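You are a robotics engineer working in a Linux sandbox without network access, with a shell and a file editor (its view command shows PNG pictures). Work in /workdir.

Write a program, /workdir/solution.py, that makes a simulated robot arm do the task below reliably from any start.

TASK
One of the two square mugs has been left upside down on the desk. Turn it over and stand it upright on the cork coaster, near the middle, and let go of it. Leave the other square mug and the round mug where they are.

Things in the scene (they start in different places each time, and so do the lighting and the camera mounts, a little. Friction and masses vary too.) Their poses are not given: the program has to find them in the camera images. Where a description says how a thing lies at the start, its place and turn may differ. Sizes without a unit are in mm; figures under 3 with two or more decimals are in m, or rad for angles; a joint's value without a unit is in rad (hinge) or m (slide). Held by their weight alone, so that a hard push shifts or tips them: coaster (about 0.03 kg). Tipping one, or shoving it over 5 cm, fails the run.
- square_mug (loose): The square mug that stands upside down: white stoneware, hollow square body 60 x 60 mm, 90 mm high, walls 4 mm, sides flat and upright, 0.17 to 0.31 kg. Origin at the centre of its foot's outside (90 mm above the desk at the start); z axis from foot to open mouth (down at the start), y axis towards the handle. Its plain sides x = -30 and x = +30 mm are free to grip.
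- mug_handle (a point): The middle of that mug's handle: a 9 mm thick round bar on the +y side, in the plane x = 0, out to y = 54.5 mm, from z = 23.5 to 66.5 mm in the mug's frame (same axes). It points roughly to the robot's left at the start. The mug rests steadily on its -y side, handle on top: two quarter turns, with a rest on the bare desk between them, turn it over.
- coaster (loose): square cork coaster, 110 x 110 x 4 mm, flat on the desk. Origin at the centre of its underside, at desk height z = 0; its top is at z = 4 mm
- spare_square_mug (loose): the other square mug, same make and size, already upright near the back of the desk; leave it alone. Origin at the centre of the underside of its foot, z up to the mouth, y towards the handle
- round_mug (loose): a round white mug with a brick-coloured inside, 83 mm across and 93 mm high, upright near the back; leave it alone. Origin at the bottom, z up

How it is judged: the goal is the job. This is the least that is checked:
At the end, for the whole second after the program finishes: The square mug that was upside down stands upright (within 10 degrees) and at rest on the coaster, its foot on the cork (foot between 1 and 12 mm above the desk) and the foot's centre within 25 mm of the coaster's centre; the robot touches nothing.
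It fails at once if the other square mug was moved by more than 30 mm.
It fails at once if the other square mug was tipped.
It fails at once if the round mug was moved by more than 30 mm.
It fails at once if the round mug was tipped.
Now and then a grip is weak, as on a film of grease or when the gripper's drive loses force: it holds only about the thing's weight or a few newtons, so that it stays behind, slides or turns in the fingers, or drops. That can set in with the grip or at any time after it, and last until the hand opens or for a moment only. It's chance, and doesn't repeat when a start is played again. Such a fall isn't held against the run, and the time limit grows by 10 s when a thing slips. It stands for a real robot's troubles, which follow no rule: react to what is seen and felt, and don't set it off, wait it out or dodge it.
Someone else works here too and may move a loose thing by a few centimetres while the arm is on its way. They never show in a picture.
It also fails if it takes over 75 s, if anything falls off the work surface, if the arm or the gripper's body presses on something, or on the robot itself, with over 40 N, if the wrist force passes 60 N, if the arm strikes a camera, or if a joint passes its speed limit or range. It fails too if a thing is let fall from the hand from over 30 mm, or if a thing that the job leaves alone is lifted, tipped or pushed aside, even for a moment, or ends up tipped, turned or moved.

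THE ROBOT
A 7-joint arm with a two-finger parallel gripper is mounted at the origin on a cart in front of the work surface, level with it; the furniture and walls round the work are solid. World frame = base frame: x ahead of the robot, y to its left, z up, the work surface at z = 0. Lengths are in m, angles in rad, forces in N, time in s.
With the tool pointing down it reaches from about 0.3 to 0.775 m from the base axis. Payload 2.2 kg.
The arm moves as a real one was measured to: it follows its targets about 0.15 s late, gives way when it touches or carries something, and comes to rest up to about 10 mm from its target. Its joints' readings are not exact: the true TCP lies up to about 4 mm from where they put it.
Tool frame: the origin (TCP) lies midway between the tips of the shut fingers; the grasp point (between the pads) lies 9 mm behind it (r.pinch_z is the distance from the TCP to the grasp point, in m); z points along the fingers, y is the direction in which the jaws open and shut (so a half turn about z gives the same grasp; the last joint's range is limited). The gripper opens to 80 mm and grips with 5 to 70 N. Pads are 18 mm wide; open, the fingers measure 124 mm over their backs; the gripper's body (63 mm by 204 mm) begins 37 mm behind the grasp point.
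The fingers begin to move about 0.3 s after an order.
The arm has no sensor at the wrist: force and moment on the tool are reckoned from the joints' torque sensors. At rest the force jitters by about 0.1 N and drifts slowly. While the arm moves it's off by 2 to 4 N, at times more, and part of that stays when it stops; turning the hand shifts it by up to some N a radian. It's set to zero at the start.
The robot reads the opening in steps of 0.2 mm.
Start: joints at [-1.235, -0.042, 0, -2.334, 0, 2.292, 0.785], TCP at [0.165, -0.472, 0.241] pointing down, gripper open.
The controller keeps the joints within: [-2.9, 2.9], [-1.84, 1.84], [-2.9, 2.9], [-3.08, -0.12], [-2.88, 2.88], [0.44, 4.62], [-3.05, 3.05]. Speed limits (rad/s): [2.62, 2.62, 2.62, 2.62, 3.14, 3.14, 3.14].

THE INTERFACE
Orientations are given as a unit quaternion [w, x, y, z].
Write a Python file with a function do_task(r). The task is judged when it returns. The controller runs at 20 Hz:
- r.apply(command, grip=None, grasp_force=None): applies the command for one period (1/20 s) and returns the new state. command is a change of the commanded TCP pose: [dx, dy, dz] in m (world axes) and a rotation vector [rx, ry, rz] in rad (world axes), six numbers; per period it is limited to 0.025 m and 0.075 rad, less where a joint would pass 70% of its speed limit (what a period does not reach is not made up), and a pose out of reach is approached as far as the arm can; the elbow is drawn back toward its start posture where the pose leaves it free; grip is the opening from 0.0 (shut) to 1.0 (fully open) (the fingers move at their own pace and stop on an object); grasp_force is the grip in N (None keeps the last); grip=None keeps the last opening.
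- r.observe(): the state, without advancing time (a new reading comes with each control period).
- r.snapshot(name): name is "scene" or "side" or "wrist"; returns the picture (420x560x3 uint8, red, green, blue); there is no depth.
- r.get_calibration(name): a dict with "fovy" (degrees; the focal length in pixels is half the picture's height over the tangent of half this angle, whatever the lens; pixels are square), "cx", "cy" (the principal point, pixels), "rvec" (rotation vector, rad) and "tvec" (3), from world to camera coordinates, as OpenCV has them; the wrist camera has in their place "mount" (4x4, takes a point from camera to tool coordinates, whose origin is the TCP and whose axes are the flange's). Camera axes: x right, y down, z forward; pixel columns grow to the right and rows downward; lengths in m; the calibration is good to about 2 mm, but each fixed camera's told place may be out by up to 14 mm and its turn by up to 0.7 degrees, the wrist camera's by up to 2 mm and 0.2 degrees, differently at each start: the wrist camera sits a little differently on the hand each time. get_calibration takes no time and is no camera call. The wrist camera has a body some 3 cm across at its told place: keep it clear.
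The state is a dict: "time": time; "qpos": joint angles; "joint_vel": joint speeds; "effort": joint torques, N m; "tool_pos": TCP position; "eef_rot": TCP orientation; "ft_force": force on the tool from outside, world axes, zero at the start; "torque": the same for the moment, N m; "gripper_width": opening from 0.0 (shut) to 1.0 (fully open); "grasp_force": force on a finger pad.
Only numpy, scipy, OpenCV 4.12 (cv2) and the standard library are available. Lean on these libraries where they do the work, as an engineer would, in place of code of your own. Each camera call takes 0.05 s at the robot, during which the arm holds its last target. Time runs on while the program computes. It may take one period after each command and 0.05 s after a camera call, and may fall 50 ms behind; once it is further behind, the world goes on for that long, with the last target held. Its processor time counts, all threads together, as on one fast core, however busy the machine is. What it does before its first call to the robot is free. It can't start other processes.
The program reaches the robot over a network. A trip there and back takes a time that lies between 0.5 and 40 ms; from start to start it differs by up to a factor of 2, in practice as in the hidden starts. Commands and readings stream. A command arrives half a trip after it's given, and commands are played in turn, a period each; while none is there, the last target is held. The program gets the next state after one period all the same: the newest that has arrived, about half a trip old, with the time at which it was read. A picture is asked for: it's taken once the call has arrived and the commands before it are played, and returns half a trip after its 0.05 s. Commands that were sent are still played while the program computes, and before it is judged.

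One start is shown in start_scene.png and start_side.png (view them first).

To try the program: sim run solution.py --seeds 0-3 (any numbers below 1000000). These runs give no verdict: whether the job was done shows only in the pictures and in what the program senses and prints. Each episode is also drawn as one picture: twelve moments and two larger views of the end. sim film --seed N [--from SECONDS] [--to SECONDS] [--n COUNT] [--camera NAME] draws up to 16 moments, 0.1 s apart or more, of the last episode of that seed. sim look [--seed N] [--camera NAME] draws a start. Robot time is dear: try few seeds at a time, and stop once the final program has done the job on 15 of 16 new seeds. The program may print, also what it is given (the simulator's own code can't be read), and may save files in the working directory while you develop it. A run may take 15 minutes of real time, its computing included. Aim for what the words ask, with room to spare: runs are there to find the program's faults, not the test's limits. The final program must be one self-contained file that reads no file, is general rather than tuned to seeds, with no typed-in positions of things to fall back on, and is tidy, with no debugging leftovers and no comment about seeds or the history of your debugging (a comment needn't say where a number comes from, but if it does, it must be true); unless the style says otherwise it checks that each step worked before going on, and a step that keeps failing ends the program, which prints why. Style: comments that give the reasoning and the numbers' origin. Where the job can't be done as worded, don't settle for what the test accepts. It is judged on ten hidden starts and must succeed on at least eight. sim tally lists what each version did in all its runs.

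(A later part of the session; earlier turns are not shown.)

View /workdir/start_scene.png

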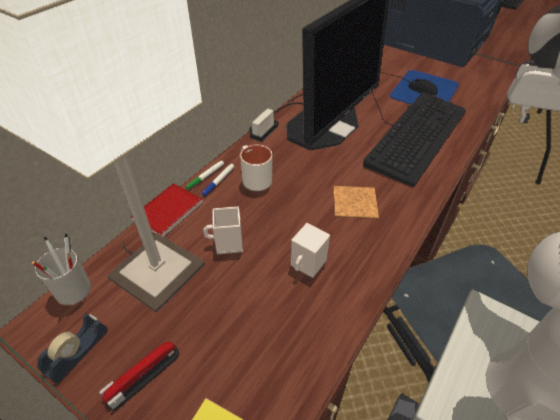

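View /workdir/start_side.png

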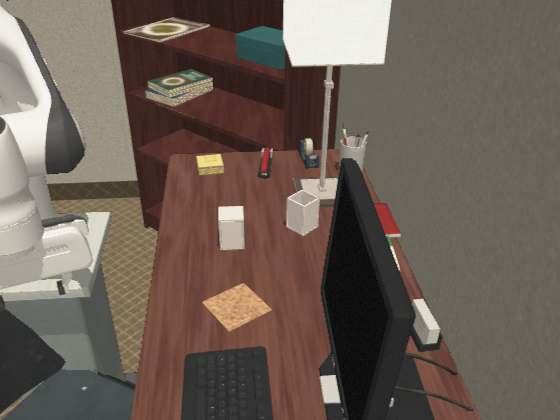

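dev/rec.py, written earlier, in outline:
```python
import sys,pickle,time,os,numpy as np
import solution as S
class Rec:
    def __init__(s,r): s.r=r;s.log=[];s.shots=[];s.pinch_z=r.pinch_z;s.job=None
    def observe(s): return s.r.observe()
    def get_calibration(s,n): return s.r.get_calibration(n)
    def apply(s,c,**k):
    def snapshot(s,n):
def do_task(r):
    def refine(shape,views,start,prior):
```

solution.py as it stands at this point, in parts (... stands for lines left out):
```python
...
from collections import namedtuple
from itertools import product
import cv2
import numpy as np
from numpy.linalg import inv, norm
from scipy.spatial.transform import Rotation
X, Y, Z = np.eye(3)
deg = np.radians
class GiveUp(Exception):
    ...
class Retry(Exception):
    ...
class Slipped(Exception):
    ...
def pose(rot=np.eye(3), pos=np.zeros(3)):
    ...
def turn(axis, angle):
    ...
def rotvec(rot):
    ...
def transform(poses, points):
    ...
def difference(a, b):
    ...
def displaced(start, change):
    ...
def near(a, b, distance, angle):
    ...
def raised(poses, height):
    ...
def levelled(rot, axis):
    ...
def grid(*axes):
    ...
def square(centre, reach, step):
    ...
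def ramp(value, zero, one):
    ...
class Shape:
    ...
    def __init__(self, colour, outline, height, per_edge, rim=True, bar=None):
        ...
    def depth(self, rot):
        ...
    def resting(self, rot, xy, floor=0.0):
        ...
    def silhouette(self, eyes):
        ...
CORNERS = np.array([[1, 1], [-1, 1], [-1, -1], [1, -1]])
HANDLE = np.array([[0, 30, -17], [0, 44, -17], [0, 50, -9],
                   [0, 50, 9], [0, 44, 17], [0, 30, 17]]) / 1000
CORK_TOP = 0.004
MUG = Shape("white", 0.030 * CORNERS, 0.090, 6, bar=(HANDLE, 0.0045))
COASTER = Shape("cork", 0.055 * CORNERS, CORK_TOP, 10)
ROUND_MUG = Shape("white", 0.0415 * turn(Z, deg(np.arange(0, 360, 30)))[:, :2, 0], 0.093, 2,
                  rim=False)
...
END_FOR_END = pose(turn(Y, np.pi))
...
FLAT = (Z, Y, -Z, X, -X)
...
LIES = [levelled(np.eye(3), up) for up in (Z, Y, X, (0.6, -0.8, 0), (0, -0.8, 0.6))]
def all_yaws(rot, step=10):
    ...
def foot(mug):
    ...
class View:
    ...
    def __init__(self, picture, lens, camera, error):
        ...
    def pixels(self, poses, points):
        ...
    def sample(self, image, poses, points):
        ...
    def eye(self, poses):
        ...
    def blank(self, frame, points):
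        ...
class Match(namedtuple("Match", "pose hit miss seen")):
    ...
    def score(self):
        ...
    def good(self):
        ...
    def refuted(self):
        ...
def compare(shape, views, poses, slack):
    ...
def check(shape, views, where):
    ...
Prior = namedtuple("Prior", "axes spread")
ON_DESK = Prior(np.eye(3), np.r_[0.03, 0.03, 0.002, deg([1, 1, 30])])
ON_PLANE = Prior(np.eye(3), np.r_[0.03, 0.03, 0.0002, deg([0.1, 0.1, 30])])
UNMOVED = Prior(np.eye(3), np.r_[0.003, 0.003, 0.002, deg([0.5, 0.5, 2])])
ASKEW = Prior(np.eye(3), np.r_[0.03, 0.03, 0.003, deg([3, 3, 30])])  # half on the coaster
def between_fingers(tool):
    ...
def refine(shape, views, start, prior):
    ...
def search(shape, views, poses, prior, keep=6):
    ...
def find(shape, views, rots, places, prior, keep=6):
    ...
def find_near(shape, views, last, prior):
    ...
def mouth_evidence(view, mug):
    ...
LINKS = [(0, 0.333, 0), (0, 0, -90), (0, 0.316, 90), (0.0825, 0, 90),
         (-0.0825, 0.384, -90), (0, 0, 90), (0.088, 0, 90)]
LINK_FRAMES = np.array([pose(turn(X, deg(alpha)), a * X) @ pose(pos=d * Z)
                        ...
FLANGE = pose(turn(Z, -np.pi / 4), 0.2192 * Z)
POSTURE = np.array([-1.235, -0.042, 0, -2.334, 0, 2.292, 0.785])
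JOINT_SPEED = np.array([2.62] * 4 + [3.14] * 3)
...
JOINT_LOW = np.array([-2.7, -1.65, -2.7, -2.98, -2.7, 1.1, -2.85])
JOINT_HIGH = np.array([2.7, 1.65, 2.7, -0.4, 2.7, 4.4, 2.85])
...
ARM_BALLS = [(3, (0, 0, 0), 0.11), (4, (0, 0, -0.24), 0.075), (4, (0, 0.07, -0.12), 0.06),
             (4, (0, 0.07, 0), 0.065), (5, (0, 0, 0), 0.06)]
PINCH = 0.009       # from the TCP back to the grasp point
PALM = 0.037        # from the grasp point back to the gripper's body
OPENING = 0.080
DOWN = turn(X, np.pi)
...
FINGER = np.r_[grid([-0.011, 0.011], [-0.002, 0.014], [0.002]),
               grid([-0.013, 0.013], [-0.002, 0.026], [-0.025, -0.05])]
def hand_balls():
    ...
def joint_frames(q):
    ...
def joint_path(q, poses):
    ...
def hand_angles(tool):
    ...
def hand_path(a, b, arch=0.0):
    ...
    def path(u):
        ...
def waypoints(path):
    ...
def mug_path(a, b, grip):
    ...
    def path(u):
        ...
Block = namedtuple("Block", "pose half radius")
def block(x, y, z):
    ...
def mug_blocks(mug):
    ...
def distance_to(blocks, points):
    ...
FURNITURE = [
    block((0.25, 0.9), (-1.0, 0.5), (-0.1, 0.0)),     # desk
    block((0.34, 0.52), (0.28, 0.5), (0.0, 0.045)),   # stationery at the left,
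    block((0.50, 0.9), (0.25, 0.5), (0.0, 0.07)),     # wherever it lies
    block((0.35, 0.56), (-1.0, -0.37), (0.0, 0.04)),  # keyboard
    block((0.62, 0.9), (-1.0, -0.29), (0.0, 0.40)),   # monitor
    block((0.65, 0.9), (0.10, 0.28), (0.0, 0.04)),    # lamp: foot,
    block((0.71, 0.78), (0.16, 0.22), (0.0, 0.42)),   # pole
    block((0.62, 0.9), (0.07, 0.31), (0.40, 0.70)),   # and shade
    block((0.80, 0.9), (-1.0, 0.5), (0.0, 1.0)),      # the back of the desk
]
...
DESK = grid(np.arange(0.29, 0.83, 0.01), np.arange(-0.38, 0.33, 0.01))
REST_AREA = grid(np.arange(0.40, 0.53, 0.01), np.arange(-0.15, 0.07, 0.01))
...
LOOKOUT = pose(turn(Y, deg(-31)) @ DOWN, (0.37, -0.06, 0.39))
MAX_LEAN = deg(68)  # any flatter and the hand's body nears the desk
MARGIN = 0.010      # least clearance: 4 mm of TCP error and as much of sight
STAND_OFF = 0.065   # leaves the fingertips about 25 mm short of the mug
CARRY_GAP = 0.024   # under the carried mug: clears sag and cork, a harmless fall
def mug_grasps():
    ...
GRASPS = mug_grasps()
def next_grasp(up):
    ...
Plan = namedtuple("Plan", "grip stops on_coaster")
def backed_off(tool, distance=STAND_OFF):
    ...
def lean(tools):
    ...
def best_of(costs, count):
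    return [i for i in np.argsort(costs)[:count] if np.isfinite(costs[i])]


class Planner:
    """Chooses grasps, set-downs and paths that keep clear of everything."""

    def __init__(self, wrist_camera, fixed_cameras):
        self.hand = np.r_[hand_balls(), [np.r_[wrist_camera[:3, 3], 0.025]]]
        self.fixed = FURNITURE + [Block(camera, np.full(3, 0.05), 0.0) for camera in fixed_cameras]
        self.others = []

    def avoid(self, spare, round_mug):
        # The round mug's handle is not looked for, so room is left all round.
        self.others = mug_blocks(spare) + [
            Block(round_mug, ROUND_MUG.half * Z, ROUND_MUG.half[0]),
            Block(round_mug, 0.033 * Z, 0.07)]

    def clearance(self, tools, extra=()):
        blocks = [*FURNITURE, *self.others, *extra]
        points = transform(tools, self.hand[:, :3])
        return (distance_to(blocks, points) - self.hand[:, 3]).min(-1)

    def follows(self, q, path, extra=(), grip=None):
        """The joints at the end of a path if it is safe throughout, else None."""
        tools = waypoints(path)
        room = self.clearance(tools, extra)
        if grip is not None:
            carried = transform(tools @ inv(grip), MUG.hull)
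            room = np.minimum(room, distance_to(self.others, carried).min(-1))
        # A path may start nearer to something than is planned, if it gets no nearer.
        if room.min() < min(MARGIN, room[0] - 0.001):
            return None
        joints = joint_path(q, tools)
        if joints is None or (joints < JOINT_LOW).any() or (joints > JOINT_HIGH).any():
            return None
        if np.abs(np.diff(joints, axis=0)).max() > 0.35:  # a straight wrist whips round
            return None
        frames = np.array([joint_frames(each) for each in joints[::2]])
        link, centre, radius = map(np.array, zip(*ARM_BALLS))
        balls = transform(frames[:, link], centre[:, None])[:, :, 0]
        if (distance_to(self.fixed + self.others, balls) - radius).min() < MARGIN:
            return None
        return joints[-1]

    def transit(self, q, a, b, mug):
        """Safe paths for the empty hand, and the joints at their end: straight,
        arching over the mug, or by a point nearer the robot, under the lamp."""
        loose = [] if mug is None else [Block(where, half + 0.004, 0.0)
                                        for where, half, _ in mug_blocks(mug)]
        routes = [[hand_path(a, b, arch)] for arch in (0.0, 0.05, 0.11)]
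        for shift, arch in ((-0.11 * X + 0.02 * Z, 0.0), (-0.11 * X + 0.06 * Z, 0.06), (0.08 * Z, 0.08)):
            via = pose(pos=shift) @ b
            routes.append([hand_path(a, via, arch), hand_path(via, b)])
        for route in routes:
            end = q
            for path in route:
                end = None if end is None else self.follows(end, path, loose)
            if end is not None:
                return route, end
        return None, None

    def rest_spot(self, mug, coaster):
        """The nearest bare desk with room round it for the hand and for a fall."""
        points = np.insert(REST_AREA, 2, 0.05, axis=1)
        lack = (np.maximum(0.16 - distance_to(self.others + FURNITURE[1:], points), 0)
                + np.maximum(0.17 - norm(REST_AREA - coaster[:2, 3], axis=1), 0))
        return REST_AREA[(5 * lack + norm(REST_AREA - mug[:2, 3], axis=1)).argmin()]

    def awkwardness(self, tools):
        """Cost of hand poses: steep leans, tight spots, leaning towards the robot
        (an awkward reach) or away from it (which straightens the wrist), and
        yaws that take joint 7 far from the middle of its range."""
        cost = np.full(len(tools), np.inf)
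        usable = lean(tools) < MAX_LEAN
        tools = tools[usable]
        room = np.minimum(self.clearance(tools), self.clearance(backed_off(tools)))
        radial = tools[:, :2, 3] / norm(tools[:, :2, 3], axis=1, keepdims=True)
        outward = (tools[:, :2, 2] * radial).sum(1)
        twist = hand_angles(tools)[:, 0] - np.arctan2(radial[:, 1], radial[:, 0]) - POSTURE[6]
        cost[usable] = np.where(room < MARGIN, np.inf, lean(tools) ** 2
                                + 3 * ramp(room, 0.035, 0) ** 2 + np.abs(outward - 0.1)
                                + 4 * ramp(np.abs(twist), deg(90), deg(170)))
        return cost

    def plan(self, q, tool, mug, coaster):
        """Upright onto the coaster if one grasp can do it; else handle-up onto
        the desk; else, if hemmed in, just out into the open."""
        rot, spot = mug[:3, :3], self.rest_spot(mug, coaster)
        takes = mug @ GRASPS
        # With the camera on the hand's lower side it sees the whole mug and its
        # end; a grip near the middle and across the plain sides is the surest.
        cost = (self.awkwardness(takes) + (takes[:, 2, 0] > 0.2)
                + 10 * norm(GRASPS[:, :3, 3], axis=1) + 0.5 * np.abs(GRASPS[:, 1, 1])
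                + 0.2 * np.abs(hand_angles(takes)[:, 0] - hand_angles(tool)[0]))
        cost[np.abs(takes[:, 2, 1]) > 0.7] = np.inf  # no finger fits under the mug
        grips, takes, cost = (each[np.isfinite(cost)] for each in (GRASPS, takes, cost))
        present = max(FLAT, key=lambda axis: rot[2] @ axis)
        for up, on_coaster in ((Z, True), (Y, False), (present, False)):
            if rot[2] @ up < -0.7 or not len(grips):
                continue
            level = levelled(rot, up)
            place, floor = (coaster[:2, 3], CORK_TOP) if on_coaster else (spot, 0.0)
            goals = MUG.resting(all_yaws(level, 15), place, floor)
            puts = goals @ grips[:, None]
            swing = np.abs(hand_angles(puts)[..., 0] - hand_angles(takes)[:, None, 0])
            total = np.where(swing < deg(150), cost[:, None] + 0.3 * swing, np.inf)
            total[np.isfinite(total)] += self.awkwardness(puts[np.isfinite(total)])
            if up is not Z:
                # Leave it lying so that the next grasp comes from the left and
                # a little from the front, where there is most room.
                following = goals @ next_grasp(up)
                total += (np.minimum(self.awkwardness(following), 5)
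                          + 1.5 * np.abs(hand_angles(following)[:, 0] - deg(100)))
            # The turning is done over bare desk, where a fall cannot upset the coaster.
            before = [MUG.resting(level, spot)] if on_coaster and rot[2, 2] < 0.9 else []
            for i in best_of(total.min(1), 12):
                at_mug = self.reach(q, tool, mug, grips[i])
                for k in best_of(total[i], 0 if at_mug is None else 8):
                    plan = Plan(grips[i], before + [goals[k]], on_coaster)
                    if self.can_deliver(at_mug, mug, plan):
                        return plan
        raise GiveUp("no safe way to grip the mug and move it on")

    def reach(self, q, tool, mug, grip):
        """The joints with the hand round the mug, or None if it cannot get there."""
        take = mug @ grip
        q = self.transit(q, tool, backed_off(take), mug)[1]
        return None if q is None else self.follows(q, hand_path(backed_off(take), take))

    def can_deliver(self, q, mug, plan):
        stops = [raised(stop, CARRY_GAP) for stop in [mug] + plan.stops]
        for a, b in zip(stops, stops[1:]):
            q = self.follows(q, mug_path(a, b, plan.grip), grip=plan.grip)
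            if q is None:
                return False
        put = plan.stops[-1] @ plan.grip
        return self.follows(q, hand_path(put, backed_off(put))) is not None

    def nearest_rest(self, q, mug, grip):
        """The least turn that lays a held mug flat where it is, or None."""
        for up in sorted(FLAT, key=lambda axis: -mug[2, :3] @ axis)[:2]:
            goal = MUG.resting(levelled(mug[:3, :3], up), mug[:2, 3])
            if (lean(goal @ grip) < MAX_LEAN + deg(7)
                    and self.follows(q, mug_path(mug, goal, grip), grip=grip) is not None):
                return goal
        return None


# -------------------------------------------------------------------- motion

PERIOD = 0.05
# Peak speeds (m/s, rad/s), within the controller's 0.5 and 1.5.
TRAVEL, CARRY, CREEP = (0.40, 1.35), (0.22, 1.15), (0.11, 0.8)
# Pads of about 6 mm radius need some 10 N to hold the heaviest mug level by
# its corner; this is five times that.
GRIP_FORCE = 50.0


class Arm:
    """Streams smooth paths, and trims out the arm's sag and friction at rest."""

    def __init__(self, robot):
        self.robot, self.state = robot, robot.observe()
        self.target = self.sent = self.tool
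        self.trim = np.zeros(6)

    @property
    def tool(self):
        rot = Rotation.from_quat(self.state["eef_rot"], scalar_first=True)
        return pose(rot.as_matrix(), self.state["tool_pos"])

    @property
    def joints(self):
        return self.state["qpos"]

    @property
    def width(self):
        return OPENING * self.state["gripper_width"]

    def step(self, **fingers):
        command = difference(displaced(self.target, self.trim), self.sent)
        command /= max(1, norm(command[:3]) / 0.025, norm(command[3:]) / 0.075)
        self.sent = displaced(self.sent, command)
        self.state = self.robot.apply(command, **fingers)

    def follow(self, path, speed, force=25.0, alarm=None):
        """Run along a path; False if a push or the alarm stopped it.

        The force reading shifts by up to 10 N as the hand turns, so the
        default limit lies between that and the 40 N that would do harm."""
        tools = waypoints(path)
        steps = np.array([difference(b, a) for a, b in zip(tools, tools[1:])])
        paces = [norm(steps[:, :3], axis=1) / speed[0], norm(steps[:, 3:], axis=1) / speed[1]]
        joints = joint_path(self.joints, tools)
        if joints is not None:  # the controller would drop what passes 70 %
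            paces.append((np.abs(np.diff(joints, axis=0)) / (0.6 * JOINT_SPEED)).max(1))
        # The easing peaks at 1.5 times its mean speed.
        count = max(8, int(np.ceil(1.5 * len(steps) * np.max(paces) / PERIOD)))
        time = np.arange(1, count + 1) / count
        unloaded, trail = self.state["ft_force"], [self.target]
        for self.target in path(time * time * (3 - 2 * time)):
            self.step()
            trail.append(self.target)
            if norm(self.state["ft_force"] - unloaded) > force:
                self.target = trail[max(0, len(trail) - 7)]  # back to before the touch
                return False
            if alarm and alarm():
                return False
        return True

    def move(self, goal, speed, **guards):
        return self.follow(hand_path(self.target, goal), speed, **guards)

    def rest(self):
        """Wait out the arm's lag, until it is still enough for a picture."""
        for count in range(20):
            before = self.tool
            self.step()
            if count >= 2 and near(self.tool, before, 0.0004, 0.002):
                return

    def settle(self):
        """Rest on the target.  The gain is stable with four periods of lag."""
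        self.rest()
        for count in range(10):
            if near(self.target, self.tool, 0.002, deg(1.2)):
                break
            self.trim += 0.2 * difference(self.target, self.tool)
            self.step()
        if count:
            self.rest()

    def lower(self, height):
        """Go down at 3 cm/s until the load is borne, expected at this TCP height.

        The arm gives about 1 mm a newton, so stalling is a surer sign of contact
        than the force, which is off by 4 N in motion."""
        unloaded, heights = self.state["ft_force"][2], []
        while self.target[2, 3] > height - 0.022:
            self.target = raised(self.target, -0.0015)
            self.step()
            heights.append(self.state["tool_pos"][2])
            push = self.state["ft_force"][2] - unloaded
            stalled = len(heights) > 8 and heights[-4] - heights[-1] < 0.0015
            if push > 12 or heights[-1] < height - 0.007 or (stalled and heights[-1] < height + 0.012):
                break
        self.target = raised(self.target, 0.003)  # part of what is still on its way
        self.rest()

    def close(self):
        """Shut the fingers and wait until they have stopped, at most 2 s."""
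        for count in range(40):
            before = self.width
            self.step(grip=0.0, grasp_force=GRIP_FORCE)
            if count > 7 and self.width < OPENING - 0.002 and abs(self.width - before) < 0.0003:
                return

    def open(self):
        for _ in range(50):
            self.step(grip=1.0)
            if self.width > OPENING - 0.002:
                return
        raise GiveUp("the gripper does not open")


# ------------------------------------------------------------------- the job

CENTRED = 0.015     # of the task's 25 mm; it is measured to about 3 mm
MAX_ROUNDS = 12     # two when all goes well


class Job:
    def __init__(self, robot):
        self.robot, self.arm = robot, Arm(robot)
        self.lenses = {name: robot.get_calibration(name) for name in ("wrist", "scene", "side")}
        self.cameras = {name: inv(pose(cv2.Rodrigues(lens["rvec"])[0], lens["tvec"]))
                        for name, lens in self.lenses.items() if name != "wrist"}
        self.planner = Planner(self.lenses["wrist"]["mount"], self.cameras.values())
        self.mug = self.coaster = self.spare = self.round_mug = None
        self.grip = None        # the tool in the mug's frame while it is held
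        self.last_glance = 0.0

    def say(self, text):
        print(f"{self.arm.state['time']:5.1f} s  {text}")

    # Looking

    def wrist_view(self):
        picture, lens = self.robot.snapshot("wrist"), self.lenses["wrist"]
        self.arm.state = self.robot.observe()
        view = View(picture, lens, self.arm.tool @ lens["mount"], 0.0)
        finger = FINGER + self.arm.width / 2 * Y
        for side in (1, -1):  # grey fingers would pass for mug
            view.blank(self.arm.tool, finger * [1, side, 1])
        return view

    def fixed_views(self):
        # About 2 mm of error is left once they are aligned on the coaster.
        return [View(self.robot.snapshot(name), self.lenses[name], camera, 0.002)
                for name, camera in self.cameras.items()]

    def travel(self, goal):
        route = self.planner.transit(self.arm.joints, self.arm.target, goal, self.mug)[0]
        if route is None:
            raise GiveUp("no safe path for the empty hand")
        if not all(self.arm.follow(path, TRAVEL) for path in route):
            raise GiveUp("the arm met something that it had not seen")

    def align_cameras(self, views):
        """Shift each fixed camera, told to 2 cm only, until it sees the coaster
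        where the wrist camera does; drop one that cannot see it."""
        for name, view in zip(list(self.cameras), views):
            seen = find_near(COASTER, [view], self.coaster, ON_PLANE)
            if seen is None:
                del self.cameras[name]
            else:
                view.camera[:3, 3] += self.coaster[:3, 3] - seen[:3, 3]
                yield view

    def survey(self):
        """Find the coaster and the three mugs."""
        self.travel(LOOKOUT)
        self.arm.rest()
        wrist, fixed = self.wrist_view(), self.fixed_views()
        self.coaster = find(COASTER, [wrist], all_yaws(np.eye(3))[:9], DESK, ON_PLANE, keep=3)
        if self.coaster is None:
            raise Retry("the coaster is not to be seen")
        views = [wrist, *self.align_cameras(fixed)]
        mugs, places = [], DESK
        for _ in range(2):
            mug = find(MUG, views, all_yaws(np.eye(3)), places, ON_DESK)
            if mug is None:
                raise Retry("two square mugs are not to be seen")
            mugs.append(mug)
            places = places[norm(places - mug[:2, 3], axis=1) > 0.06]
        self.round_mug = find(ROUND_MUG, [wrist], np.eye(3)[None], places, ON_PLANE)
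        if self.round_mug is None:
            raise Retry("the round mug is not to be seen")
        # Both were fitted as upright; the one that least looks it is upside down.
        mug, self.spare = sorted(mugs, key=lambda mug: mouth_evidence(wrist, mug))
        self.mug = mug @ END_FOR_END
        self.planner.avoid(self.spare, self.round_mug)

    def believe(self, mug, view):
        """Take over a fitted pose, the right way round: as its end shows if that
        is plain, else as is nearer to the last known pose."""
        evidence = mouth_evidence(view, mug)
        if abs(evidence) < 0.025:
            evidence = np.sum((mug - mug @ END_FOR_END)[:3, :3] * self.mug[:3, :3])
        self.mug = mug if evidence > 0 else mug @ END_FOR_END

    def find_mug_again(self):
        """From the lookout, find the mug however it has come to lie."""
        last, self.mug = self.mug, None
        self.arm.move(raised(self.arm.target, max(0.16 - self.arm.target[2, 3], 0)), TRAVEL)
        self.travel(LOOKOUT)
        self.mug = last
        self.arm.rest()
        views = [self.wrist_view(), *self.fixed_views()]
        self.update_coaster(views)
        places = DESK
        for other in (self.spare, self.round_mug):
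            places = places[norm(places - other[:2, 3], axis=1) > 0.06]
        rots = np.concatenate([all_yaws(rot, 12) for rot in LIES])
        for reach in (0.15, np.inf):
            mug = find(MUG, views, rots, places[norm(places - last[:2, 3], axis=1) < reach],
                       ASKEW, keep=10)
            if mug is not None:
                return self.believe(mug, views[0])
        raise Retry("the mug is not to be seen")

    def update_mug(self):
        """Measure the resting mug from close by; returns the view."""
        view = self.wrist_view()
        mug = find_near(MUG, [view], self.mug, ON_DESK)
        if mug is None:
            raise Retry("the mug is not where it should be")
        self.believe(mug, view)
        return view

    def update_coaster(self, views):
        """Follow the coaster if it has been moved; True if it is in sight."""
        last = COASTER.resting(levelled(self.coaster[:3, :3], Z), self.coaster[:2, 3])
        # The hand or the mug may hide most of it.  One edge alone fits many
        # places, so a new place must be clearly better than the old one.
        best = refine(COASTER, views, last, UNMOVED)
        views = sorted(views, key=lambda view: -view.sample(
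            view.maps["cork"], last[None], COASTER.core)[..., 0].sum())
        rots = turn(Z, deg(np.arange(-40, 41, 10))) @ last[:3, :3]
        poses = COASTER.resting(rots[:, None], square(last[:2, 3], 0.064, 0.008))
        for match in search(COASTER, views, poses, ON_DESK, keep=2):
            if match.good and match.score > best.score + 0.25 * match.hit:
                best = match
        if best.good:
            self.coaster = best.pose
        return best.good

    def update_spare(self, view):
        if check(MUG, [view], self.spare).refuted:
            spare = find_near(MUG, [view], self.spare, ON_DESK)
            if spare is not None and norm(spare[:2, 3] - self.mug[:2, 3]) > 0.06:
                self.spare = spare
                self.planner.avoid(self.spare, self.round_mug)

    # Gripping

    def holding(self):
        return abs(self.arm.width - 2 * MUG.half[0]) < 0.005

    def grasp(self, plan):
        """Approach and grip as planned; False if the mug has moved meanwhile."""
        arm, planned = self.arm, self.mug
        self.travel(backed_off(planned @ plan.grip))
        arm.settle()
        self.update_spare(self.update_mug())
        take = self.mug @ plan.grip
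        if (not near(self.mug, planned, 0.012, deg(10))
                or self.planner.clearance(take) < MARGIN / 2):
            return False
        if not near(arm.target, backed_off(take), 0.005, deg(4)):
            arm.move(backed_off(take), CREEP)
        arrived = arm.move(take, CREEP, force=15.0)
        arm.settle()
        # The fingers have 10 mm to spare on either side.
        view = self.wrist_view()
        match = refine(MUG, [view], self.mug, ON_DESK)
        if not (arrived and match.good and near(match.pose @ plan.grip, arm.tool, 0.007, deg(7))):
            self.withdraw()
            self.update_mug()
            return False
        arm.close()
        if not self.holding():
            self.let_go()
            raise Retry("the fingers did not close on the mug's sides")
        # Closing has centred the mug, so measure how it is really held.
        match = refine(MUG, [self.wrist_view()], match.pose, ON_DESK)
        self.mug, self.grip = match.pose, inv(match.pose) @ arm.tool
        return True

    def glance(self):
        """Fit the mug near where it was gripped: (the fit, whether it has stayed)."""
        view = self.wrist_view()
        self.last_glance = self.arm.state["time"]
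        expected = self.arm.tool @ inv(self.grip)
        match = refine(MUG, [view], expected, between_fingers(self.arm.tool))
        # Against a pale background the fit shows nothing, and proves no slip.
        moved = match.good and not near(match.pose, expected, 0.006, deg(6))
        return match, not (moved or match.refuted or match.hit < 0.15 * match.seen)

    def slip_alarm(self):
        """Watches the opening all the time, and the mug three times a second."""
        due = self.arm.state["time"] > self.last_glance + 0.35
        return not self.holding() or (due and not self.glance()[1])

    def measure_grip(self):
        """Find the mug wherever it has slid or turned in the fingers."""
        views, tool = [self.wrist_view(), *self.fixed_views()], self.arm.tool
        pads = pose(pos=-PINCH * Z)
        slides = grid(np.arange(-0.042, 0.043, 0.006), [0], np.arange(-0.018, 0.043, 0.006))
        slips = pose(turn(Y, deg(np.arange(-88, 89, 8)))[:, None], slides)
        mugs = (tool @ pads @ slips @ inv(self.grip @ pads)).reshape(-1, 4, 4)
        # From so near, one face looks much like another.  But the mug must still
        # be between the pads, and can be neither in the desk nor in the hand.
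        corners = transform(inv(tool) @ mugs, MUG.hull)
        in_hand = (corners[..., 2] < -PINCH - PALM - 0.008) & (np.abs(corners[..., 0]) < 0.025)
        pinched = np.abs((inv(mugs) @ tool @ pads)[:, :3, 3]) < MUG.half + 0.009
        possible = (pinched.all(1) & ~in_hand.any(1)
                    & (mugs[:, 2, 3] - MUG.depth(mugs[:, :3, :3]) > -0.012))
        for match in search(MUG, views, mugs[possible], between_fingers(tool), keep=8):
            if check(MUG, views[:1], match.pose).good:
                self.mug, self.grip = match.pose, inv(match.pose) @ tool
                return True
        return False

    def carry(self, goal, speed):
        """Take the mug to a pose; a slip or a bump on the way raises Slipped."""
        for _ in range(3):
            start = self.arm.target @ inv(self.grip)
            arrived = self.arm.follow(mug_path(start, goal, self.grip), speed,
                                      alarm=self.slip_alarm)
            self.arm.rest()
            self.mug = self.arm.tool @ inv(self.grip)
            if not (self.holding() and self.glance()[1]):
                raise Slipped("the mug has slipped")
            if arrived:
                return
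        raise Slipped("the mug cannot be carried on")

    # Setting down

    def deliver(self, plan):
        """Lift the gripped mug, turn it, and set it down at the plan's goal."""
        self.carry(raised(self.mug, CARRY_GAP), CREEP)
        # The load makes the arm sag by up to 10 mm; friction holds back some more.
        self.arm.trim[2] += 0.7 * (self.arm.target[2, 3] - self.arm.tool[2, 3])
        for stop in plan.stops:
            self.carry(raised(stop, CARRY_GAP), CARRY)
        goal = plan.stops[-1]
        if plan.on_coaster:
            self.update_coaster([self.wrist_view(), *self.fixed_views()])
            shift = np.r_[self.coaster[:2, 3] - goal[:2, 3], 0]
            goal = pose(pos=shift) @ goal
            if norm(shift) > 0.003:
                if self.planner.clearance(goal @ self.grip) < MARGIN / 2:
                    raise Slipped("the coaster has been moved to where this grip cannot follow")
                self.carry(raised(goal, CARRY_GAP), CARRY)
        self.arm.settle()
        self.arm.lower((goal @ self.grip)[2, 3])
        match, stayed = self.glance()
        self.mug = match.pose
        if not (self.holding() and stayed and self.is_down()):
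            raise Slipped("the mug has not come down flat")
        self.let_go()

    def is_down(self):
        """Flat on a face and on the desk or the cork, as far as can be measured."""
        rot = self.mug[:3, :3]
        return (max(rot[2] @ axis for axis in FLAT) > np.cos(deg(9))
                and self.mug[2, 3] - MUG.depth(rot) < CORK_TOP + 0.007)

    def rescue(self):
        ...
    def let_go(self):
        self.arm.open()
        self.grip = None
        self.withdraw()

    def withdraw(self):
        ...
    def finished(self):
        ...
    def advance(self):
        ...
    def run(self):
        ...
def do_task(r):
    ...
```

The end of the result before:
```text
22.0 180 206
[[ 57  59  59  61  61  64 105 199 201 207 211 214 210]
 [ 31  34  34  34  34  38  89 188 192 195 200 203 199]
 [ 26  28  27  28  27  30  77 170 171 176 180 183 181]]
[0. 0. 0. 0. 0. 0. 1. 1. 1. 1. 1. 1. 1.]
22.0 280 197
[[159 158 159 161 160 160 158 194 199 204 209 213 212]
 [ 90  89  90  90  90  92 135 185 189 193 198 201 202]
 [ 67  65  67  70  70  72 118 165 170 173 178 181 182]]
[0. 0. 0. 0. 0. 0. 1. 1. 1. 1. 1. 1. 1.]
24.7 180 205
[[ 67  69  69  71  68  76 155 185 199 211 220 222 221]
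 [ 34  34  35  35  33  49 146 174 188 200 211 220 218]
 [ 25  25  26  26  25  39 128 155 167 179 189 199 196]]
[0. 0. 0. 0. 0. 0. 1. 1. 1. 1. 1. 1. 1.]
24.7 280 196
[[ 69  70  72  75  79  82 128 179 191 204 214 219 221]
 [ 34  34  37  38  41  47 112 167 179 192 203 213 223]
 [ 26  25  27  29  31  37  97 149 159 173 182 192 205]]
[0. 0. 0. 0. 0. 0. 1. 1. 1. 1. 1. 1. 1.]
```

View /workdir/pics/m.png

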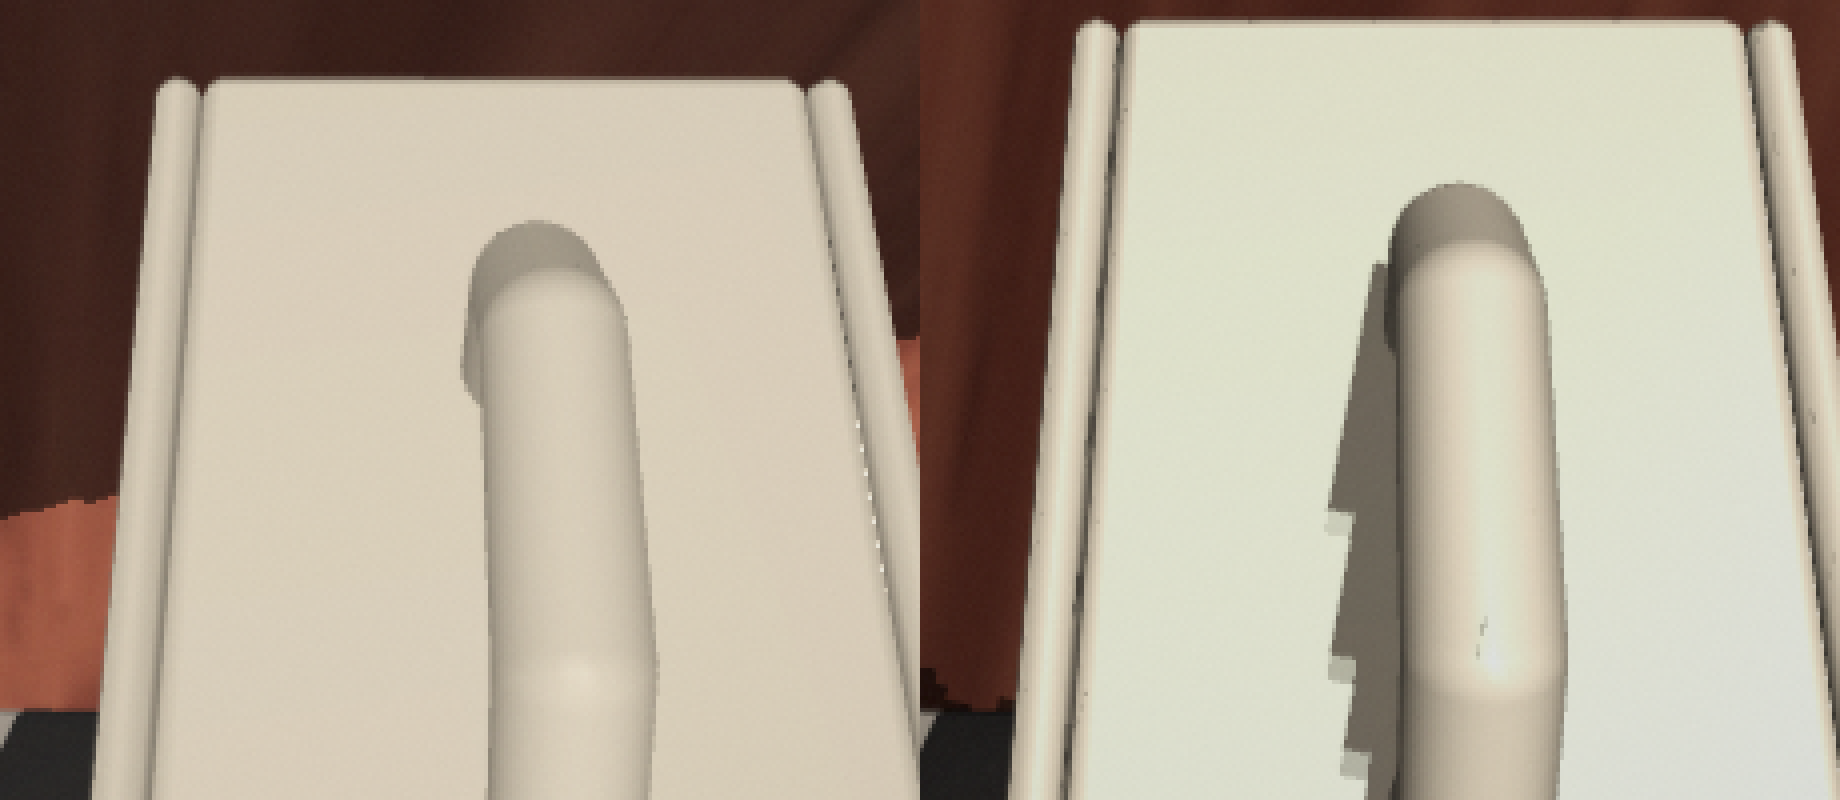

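```bash
cd /workdir; python3 dev/show.py 73273 21.5 24.5;python3 dev/show.py 73273 37 40; cat > dev/t8.py <<'E'
import sys,pickle;sys.path[:0]=['.','dev']
from solution import *
np.set_printoptions(precision=1,suppress=True,linewidth=200)
cal,log,shots=pickle.load(open('data/run_%s.pkl'%sys.argv[1],'rb'));t0,t1=float(sys.argv[2]),float(sys.argv[3])
for st,T,tag in log:
    if t0<=st['time']<=t1:
        tool=pose(Rotation.from_quat(st['eef_rot'],scalar_first=True).as_matrix(),st['tool_pos']);d=difference(tool,T)
        print('%.2f %s'%(st['time'],tag),tool[:3,3]*1000,d[:3]*1000,np.degrees(d[3:]),st['ft_force'],'%.1f %.1f'%(st['gripper_width']*80,st['grasp_force']),st['qpos'])
E
python3 dev/t8.py 73273 21.8 24.3; sim film --seed 2 --from 22.6 --to 24.2 --n 12 --camera side
```

```text
21.88 grasp w59.3 f50  M [479.7  28.   44.5] hit 411 miss 0 seen 411 d 1.0 0.2 low -0.7 tilt 0.4 ev 0.000
22.00 glance w59.3 f50  M [479.7  27.9  44.5] hit 412 miss 0 seen 412 d 0.1 0.3 low -0.6 tilt 0.1 ev 0.000
22.86 glance w59.3 f50  M [483.8  28.1  57.3] hit 415 miss 0 seen 415 d 0.8 1.5 low 11.0 tilt 1.8 ev 0.000
23.32 glance w59.3 f50  M [486.7  28.6  67. ] hit 415 miss 0 seen 415 d 0.8 1.5 low 19.7 tilt 3.7 ev 0.000
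23.78 glance w59.3 f50  M [486.9  28.3  66.9] hit 428 miss 0 seen 428 d 5.2 5.9 low 14.1 tilt 19.8 ev 0.000
24.25 glance w59.3 f50  M [483.7  29.8  70.8] hit 425 miss 0 seen 425 d 4.9 5.0 low 16.5 tilt 38.3 ev 0.000
21.9 follow | 22.4 rest | 22.9 follow
37.12 grasp w59.3 f50  M [480.2  39.   29. ] hit 429 miss 0 seen 616 d 0.8 0.2 low -1.3 tilt 0.3 ev 0.389
37.23 glance w59.3 f50  M [480.2  39.   29.2] hit 428 miss 0 seen 550 d 0.1 0.3 low -0.9 tilt 0.1 ev 0.392
38.10 glance w59.3 f50  M [483.3  38.5  42.6] hit 429 miss 0 seen 612 d 0.1 0.0 low 11.4 tilt 1.2 ev 0.396
38.57 glance w59.3 f50  M [486.6  39.3  53.1] hit 429 miss 0 seen 576 d 0.1 0.1 low 20.1 tilt 3.4 ev 0.401
39.03 glance w59.3 f50  M [487.4  34.6  61.2] hit 446 miss 0 seen 520 d 0.1 0.3 low 19.1 tilt 17.1 ev 0.450
39.50 glance w59.3 f50  M [484.4  34.4  72.8] hit 604 miss 0 seen 624 d 3.0 4.5 low 22.6 tilt 33.2 ev 0.881
39.97 glance w59.3 f50  M [478.4  28.7  77.3] hit 603 miss 0 seen 623 d 3.0 4.6 low 23.2 tilt 36.1 ev 0.973
37.2 follow | 37.6 rest | 38.1 follow
21.82 close [479.1  38.7  54.5] [ 1.3  0.2 -2.3] [ 0.6 -0.4  0. ] [-1.9  1.9 -1.5] 59.3 49.8 [ 0.5  0.4 -0.2 -2.3 -1.1  2.4  0.2]
21.93 follow [479.1  38.7  54.5] [ 1.2  0.2 -3.2] [ 0.6 -0.4  0. ] [-1.8  1.2 -1.7] 59.3 49.8 [ 0.5  0.4 -0.2 -2.3 -1.1  2.4  0.2]
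22.05 follow [479.1  38.7  54.5] [ 1.1  0.2 -5.7] [ 0.5 -0.4  0.1] [-1.9  1.  -2.2] 59.3 49.8 [ 0.5  0.4 -0.3 -2.3 -1.1  2.4  0.2]
22.10 follow [479.1  38.7  54.5] [ 0.9  0.2 -9.1] [ 0.4 -0.3  0.1] [-2.   1.  -2.4] 59.3 49.8 [ 0.5  0.4 -0.3 -2.3 -1.1  2.4  0.2]
22.15 follow [479.1  38.7  54.6] [  0.7   0.1 -13.1] [ 0.3 -0.2  0.1] [-2.3  1.3 -3.2] 59.3 49.8 [ 0.5  0.4 -0.3 -2.3 -1.1  2.4  0.2]
22.20 follow [479.3  38.6  54.6] [  0.6   0.  -17. ] [ 0.2 -0.2  0.1] [-2.3  2.  -3.5] 59.3 49.8 [ 0.5  0.4 -0.3 -2.3 -1.1  2.4  0.2]
22.25 follow [479.5  38.5  54.9] [  0.6  -0.1 -20.2] [ 0.1 -0.2  0. ] [-2.3  1.5 -4.5] 59.3 49.8 [ 0.5  0.4 -0.3 -2.3 -1.1  2.4  0.2]
22.30 follow [480.1  38.4  55.9] [  1.   -0.3 -21.7] [ 0.1 -0.2  0. ] [-2.8  1.  -5.3] 59.3 49.8 [ 0.5  0.4 -0.3 -2.3 -1.1  2.4  0.2]
22.35 follow [481.2  38.6  57.8] [  2.1  -0.1 -20.7] [ 0.2 -0.4  0. ] [-2.8  0.4 -5.7] 59.3 49.8 [ 0.5  0.4 -0.3 -2.3 -1.1  2.4  0.2]
22.40 rest [482.7  38.9  60.6] [  3.6   0.2 -18. ] [ 0.3 -0.6  0.1] [-2.  -1.9 -5.5] 59.3 49.8 [ 0.5  0.4 -0.3 -2.3 -1.1  2.4  0.2]
22.45 rest [484.3  39.3  63.6] [  5.2   0.6 -15. ] [ 0.4 -0.8  0.2] [-3.5 -2.1 -5. ] 59.3 49.8 [ 0.5  0.4 -0.3 -2.3 -1.1  2.4  0.2]
22.50 rest [485.2  39.6  66.1] [  6.1   0.9 -12.4] [ 0.6 -1.   0.2] [-3.4 -1.2 -5.5] 59.3 49.8 [ 0.5  0.4 -0.3 -2.3 -1.1  2.4  0.2]
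22.55 rest [485.4  39.6  67.8] [  6.3   1.  -10.7] [ 0.6 -1.   0.3] [-2.2 -1.3 -5.7] 59.3 49.8 [ 0.5  0.4 -0.3 -2.3 -1.1  2.4  0.2]
22.60 rest [485.   39.6  68.6] [  5.9   0.9 -10. ] [ 0.7 -1.1  0.3] [-3.3 -2.4 -6.5] 59.3 49.8 [ 0.5  0.4 -0.3 -2.3 -1.1  2.4  0.2]
22.65 rest [484.3  39.4  68.6] [ 5.2  0.7 -9.9] [ 0.7 -1.   0.3] [-3.4 -1.  -5.7] 59.3 49.8 [ 0.5  0.4 -0.3 -2.3 -1.1  2.4  0.2]
22.70 rest [483.7  39.3  68.3] [  4.5   0.6 -10.2] [ 0.7 -0.9  0.3] [-2.1 -0.7 -4.8] 59.3 49.8 [ 0.5  0.4 -0.3 -2.3 -1.1  2.4  0.2]
22.75 rest [483.1  39.2  68. ] [  4.    0.5 -10.5] [ 0.7 -0.9  0.3] [-2.2 -1.5 -4.1] 59.3 49.8 [ 0.5  0.4 -0.3 -2.3 -1.1  2.4  0.2]
22.80 rest [482.8  39.2  67.9] [  3.7   0.6 -10.6] [ 0.6 -0.9  0.3] [-2.3 -0.8 -4.1] 59.3 49.8 [ 0.5  0.4 -0.3 -2.3 -1.1  2.4  0.2]
22.91 follow [482.8  39.3  67.9] [  3.7   0.6 -10.6] [ 0.5 -0.9  0.3] [-2.2 -0.5 -4. ] 59.3 49.8 [ 0.5  0.4 -0.3 -2.3 -1.1  2.4  0.2]
22.96 follow [482.8  39.3  68. ] [  3.7   0.7 -10.5] [ 0.3 -1.   0.3] [-2.4 -0.3 -4.3] 59.3 49.8 [ 0.5  0.4 -0.3 -2.3 -1.1  2.4  0.2]
23.01 follow [483.2  39.3  68.6] [  4.    0.8 -10.2] [-0.2 -1.1  0.3] [-2.8  0.3 -4.4] 59.3 49.8 [ 0.5  0.4 -0.3 -2.3 -1.1  2.4  0.2]
23.06 follow [484.   39.4  70.1] [ 4.8  1.  -9.1] [-0.8 -1.3  0.4] [-3.4  0.1 -3.7] 59.3 49.8 [ 0.5  0.4 -0.3 -2.3 -1.1  2.4  0.2]
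23.11 follow [485.   39.4  72.1] [ 5.7  1.1 -7.6] [-1.5 -1.6  0.5] [-3.7 -0.3 -4.4] 59.3 49.8 [ 0.5  0.4 -0.3 -2.3 -1.1  2.4  0.2]
23.16 follow [485.7  39.2  74.2] [ 6.4  1.  -6.3] [-2.4 -1.9  0.6] [-3.  -0.6 -3.3] 59.3 49.8 [ 0.5  0.4 -0.3 -2.3 -1.1  2.4  0.2]
23.21 follow [486.   39.2  75.8] [ 6.6  1.2 -5.4] [-3.2 -2.1  0.6] [-2.6  0.8 -3.9] 59.3 49.8 [ 0.5  0.4 -0.3 -2.4 -1.1  2.4  0.2]
23.26 follow [485.9  39.3  76.9] [ 6.5  1.5 -5.1] [-3.9 -2.3  0.6] [-3.5  1.4 -4.1] 59.3 49.8 [ 0.5  0.4 -0.3 -2.4 -1.1  2.4  0.2]
23.38 follow [485.6  39.3  78.6] [ 6.1  1.8 -4.3] [-3.6 -2.   0.6] [-3.5  2.2 -4.4] 59.3 49.8 [ 0.5  0.4 -0.3 -2.4 -1.1  2.4  0.2]
23.43 follow [485.6  38.5  79.4] [ 6.1  1.3 -4.3] [-4.4 -2.2  0.6] [-3.5 -0.2 -3.4] 59.3 49.8 [ 0.5  0.4 -0.3 -2.4 -1.1  2.4  0.2]
23.48 follow [485.6  37.9  80.1] [ 6.   0.9 -4.6] [-5.3 -2.4  0.6] [-3.2 -1.4 -3.5] 59.5 30.1 [ 0.5  0.3 -0.3 -2.4 -1.1  2.4  0.1]
23.52 follow [485.6  37.8  80.3] [ 5.8  1.2 -5.3] [-6.  -2.5  0.5] [-3.9  0.4 -3.7] 59.3 50.0 [ 0.5  0.3 -0.3 -2.4 -1.   2.4  0.1]
23.57 follow [485.6  37.7  80.5] [ 5.7  1.4 -6. ] [-6.6 -2.6  0.5] [-3.5  1.5 -4.5] 59.3 50.0 [ 0.5  0.3 -0.3 -2.4 -1.   2.5  0.1]
23.62 follow [485.8  37.2  80.9] [ 5.8  1.3 -6.5] [-7.2 -2.7  0.4] [-2.7  2.7 -6.1] 59.3 50.0 [ 0.5  0.3 -0.3 -2.4 -1.   2.5  0.1]
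23.68 follow [486.2  36.4  81.6] [ 6.1  0.8 -6.7] [-7.6 -2.7  0.4] [-3.3  1.9 -4.2] 59.3 50.0 [ 0.5  0.3 -0.3 -2.4 -1.   2.5  0. ]
23.73 follow [486.6  35.2  82.5] [ 6.4  0.1 -6.6] [-8.  -2.7  0.3] [-3.4 -0.2 -4.6] 59.3 50.0 [ 0.5  0.3 -0.3 -2.4 -1.   2.5  0. ]
23.83 follow [487.3  32.3  84.7] [ 7.  -2.4 -5.1] [-6.2 -2.   0.1] [-1.5  1.1 -2.4] 59.3 50.0 [ 0.4  0.3 -0.3 -2.4 -0.9  2.6 -0.1]
23.88 follow [487.6  30.6  86. ] [ 7.1 -3.5 -4.4] [-6.9 -2.1  0.1] [-1.7  0.4 -1.1] 59.3 50.0 [ 0.4  0.3 -0.3 -2.4 -0.8  2.6 -0.1]
23.93 follow [487.4  29.9  86.9] [ 6.8 -3.8 -4.1] [-7.9 -2.4  0.1] [-2.1  2.4 -4.2] 59.3 50.0 [ 0.4  0.3 -0.3 -2.4 -0.8  2.6 -0.2]
23.98 follow [486.9  30.3  87.2] [ 6.1 -2.8 -4.2] [-8.5 -2.4  0.1] [-2.2  2.5 -4.5] 59.3 50.0 [ 0.4  0.3 -0.3 -2.4 -0.8  2.6 -0.2]
24.03 follow [486.3  31.1  87.2] [ 5.3 -1.5 -4.5] [-9.  -2.4  0.1] [-2.8  1.8 -4.5] 59.3 50.0 [ 0.4  0.3 -0.2 -2.4 -0.7  2.7 -0.3]
24.08 follow [485.9  31.6  87.3] [ 4.7 -0.5 -4.6] [-9.3 -2.2  0. ] [-2.3  1.7 -2.2] 59.3 50.0 [ 0.3  0.3 -0.2 -2.4 -0.7  2.7 -0.3]
24.13 follow [485.7  31.5  87.4] [ 4.4 -0.  -4.6] [-9.5 -2.1 -0. ] [-1.1  1.  -3.4] 59.3 50.0 [ 0.3  0.3 -0.2 -2.4 -0.6  2.7 -0.4]
24.18 follow [485.7  30.9  87.6] [ 4.3 -0.1 -4.3] [-9.6 -1.9 -0.1] [-0.9  2.3 -3.9] 59.3 50.0 [ 0.3  0.3 -0.2 -2.4 -0.5  2.7 -0.5]
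24.30 follow [485.9  28.2  88. ] [ 4.3 -2.1 -3.6] [-6.4 -0.7 -0.1] [-3.3 -0.6 -3.4] 59.3 50.0 [ 0.2  0.3 -0.1 -2.5 -0.3  2.7 -0.7]
picture: /workdir/pics/part_0_2.png
```

```bash
cd /workdir; python3 - <<'E'
s=open('solution.py').read()
def rep(a,b):
    global s
    assert s.count(a)==1,a
    s=s.replace(a,b)
rep("""        self.grip = None        # the tool in the mug's frame while it is held
""","""        # The tool in the held mug's frame: as last measured, and as first gripped.
        self.grip = self.first_grip = None
""")
rep("""        self.mug, self.grip = match.pose, inv(match.pose) @ arm.tool
        return True
""","""        self.mug = match.pose
        self.grip = self.first_grip = inv(self.mug) @ arm.tool
        return True
""")
a=s.index("    def glance(");b=s.index("    def slip_alarm")
s=s[:a]+'''    def glance(self):
        """Fit the mug near where it was last held; False if it is not there."""
        view, tool = self.wrist_view(), self.arm.tool
        self.last_glance = self.arm.state["time"]
        self.mug = tool @ inv(self.grip)
        match = refine(MUG, [view], self.mug, between_fingers(tool))
        if match.good:
            self.mug, self.grip = match.pose, inv(match.pose) @ tool
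        # Against a pale background few edges show, which proves no slip.
        return not match.refuted and match.hit > 0.15 * match.seen

    def firm(self):
        """A firm grip may give a few degrees once, but does not creep on."""
        return near(inv(self.grip), inv(self.first_grip), 0.010, deg(11))

'''+s[b:]
rep("(due and not self.glance()[1])","(due and not (self.glance() and self.firm()))")
a=s.index("    def carry(");b=s.index("    # Setting down")
s=s[:a]+'''    def check_grip(self):
        if not (self.holding() and (self.glance() or self.measure_grip()) and self.firm()):
            raise Slipped("the mug has slipped")

    def carry(self, goal, speed):
        """Take the mug to a pose; a slip or a bump on the way raises Slipped."""
        for _ in range(3):
            path = mug_path(self.arm.target @ inv(self.grip), goal, self.grip)
            if self.planner.clearance(waypoints(path)).min() < MARGIN / 2:
                raise Slipped("there is no room to carry the mug on with this grip")
            arrived = self.arm.follow(path, speed, alarm=self.slip_alarm)
            self.arm.rest()
            self.check_grip()
            if arrived:
                return
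        raise Slipped("the mug keeps being stopped on its way")

'''+s[b:]
a=s.index("            shift = np.r_[self.coaster");b=s.index("    def is_down")
s=s[:a]+'''            goal = pose(goal[:3, :3], np.r_[self.coaster[:2, 3], goal[2, 3]])
        # Make up for a coaster that has been moved or a grip that has given a little.
        if not near(self.arm.target @ inv(self.grip), raised(goal, CARRY_GAP), 0.004, deg(2.5)):
            self.carry(raised(goal, CARRY_GAP), CARRY)
        self.arm.settle()
        self.arm.lower((goal @ self.grip)[2, 3])
        if not (self.holding() and self.glance() and self.is_down()):
            raise Slipped("the mug has not come down flat")
        self.let_go()

'''+s[b:]
rep("""        self.grip = None
        self.withdraw()""","""        self.withdraw()""")
open('solution.py','w').write(s)
E
cat > dev/mkfault.sh <<'E'
# usage: mkfault.sh name grasp_no delay_s kind duration
cat > /workdir/dev/f_$1.py <<EOF
import sys;sys.path.insert(0,'/workdir/dev');sys.dont_write_bytecode=True
import rec
PLAN=$2
st=dict(n=0,closed=False,t=0,said=set())
def fault(R,k):
    t=R.r.observe()['time']
    if k.get('grip')==0 and not st['closed']: st.update(n=st['n']+1,closed=True,t=t)
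    if k.get('grip')==1: st['closed']=False
    if st['closed'] and st['n'] in PLAN:
        delay,kind,dur=PLAN[st['n']];dt=t-st['t']-delay
        if 0<=dt<dur:
            if st['n'] not in st['said']: st['said'].add(st['n']);print('INJECT',kind,t)
            return dict(grip=0.,grasp_force=5.) if kind=='weak' else dict(grip=.82)
        if dt>=dur: return dict(grip=0.,grasp_force=50.)
    return k
rec.FAULT=fault
def do_task(r):
    st.update(n=0,closed=False,said=set());rec.do_task(r)
EOF
E
bash dev/mkfault.sh a "{1:(3.2,'drop',.5),3:(0,'weak',99)}"; sim run dev/f_a.py --seeds 5-5
```

```text
seed 5: ran (40.62 s, 0.82 s of it while the program computed)
  peaks (forces smoothed over 0.04 s; joint_speed as a share of its limit): {'wrist_N': 7.99, 'joint_speed': 0.62}
  printed:
      2.2 s  plan mug [ 0.603 -0.073] up [-0.01 -0.01 -1.  ] coaster [ 0.427 -0.179] spare [0.709 0.006] take [-27.  -8.] put [ 3. -8.]
    INJECT drop 10.8167
     13.3 s  the mug has not come down flat; setting it down
     17.9 s  plan mug [ 0.605 -0.032] up [ 1.   -0.01  0.01] coaster [ 0.428 -0.18 ] spare [0.709 0.011] take [  1. -45.] put [76. 45.]
     39.1 s  set the mug down on the coaster
     39.1 s  done: upright, 9 mm from the coaster's centre
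    /workdir/data/run_37384.pkl
seed 5 drawn, picture: /workdir/pics/film_17_5.png
1 run
```

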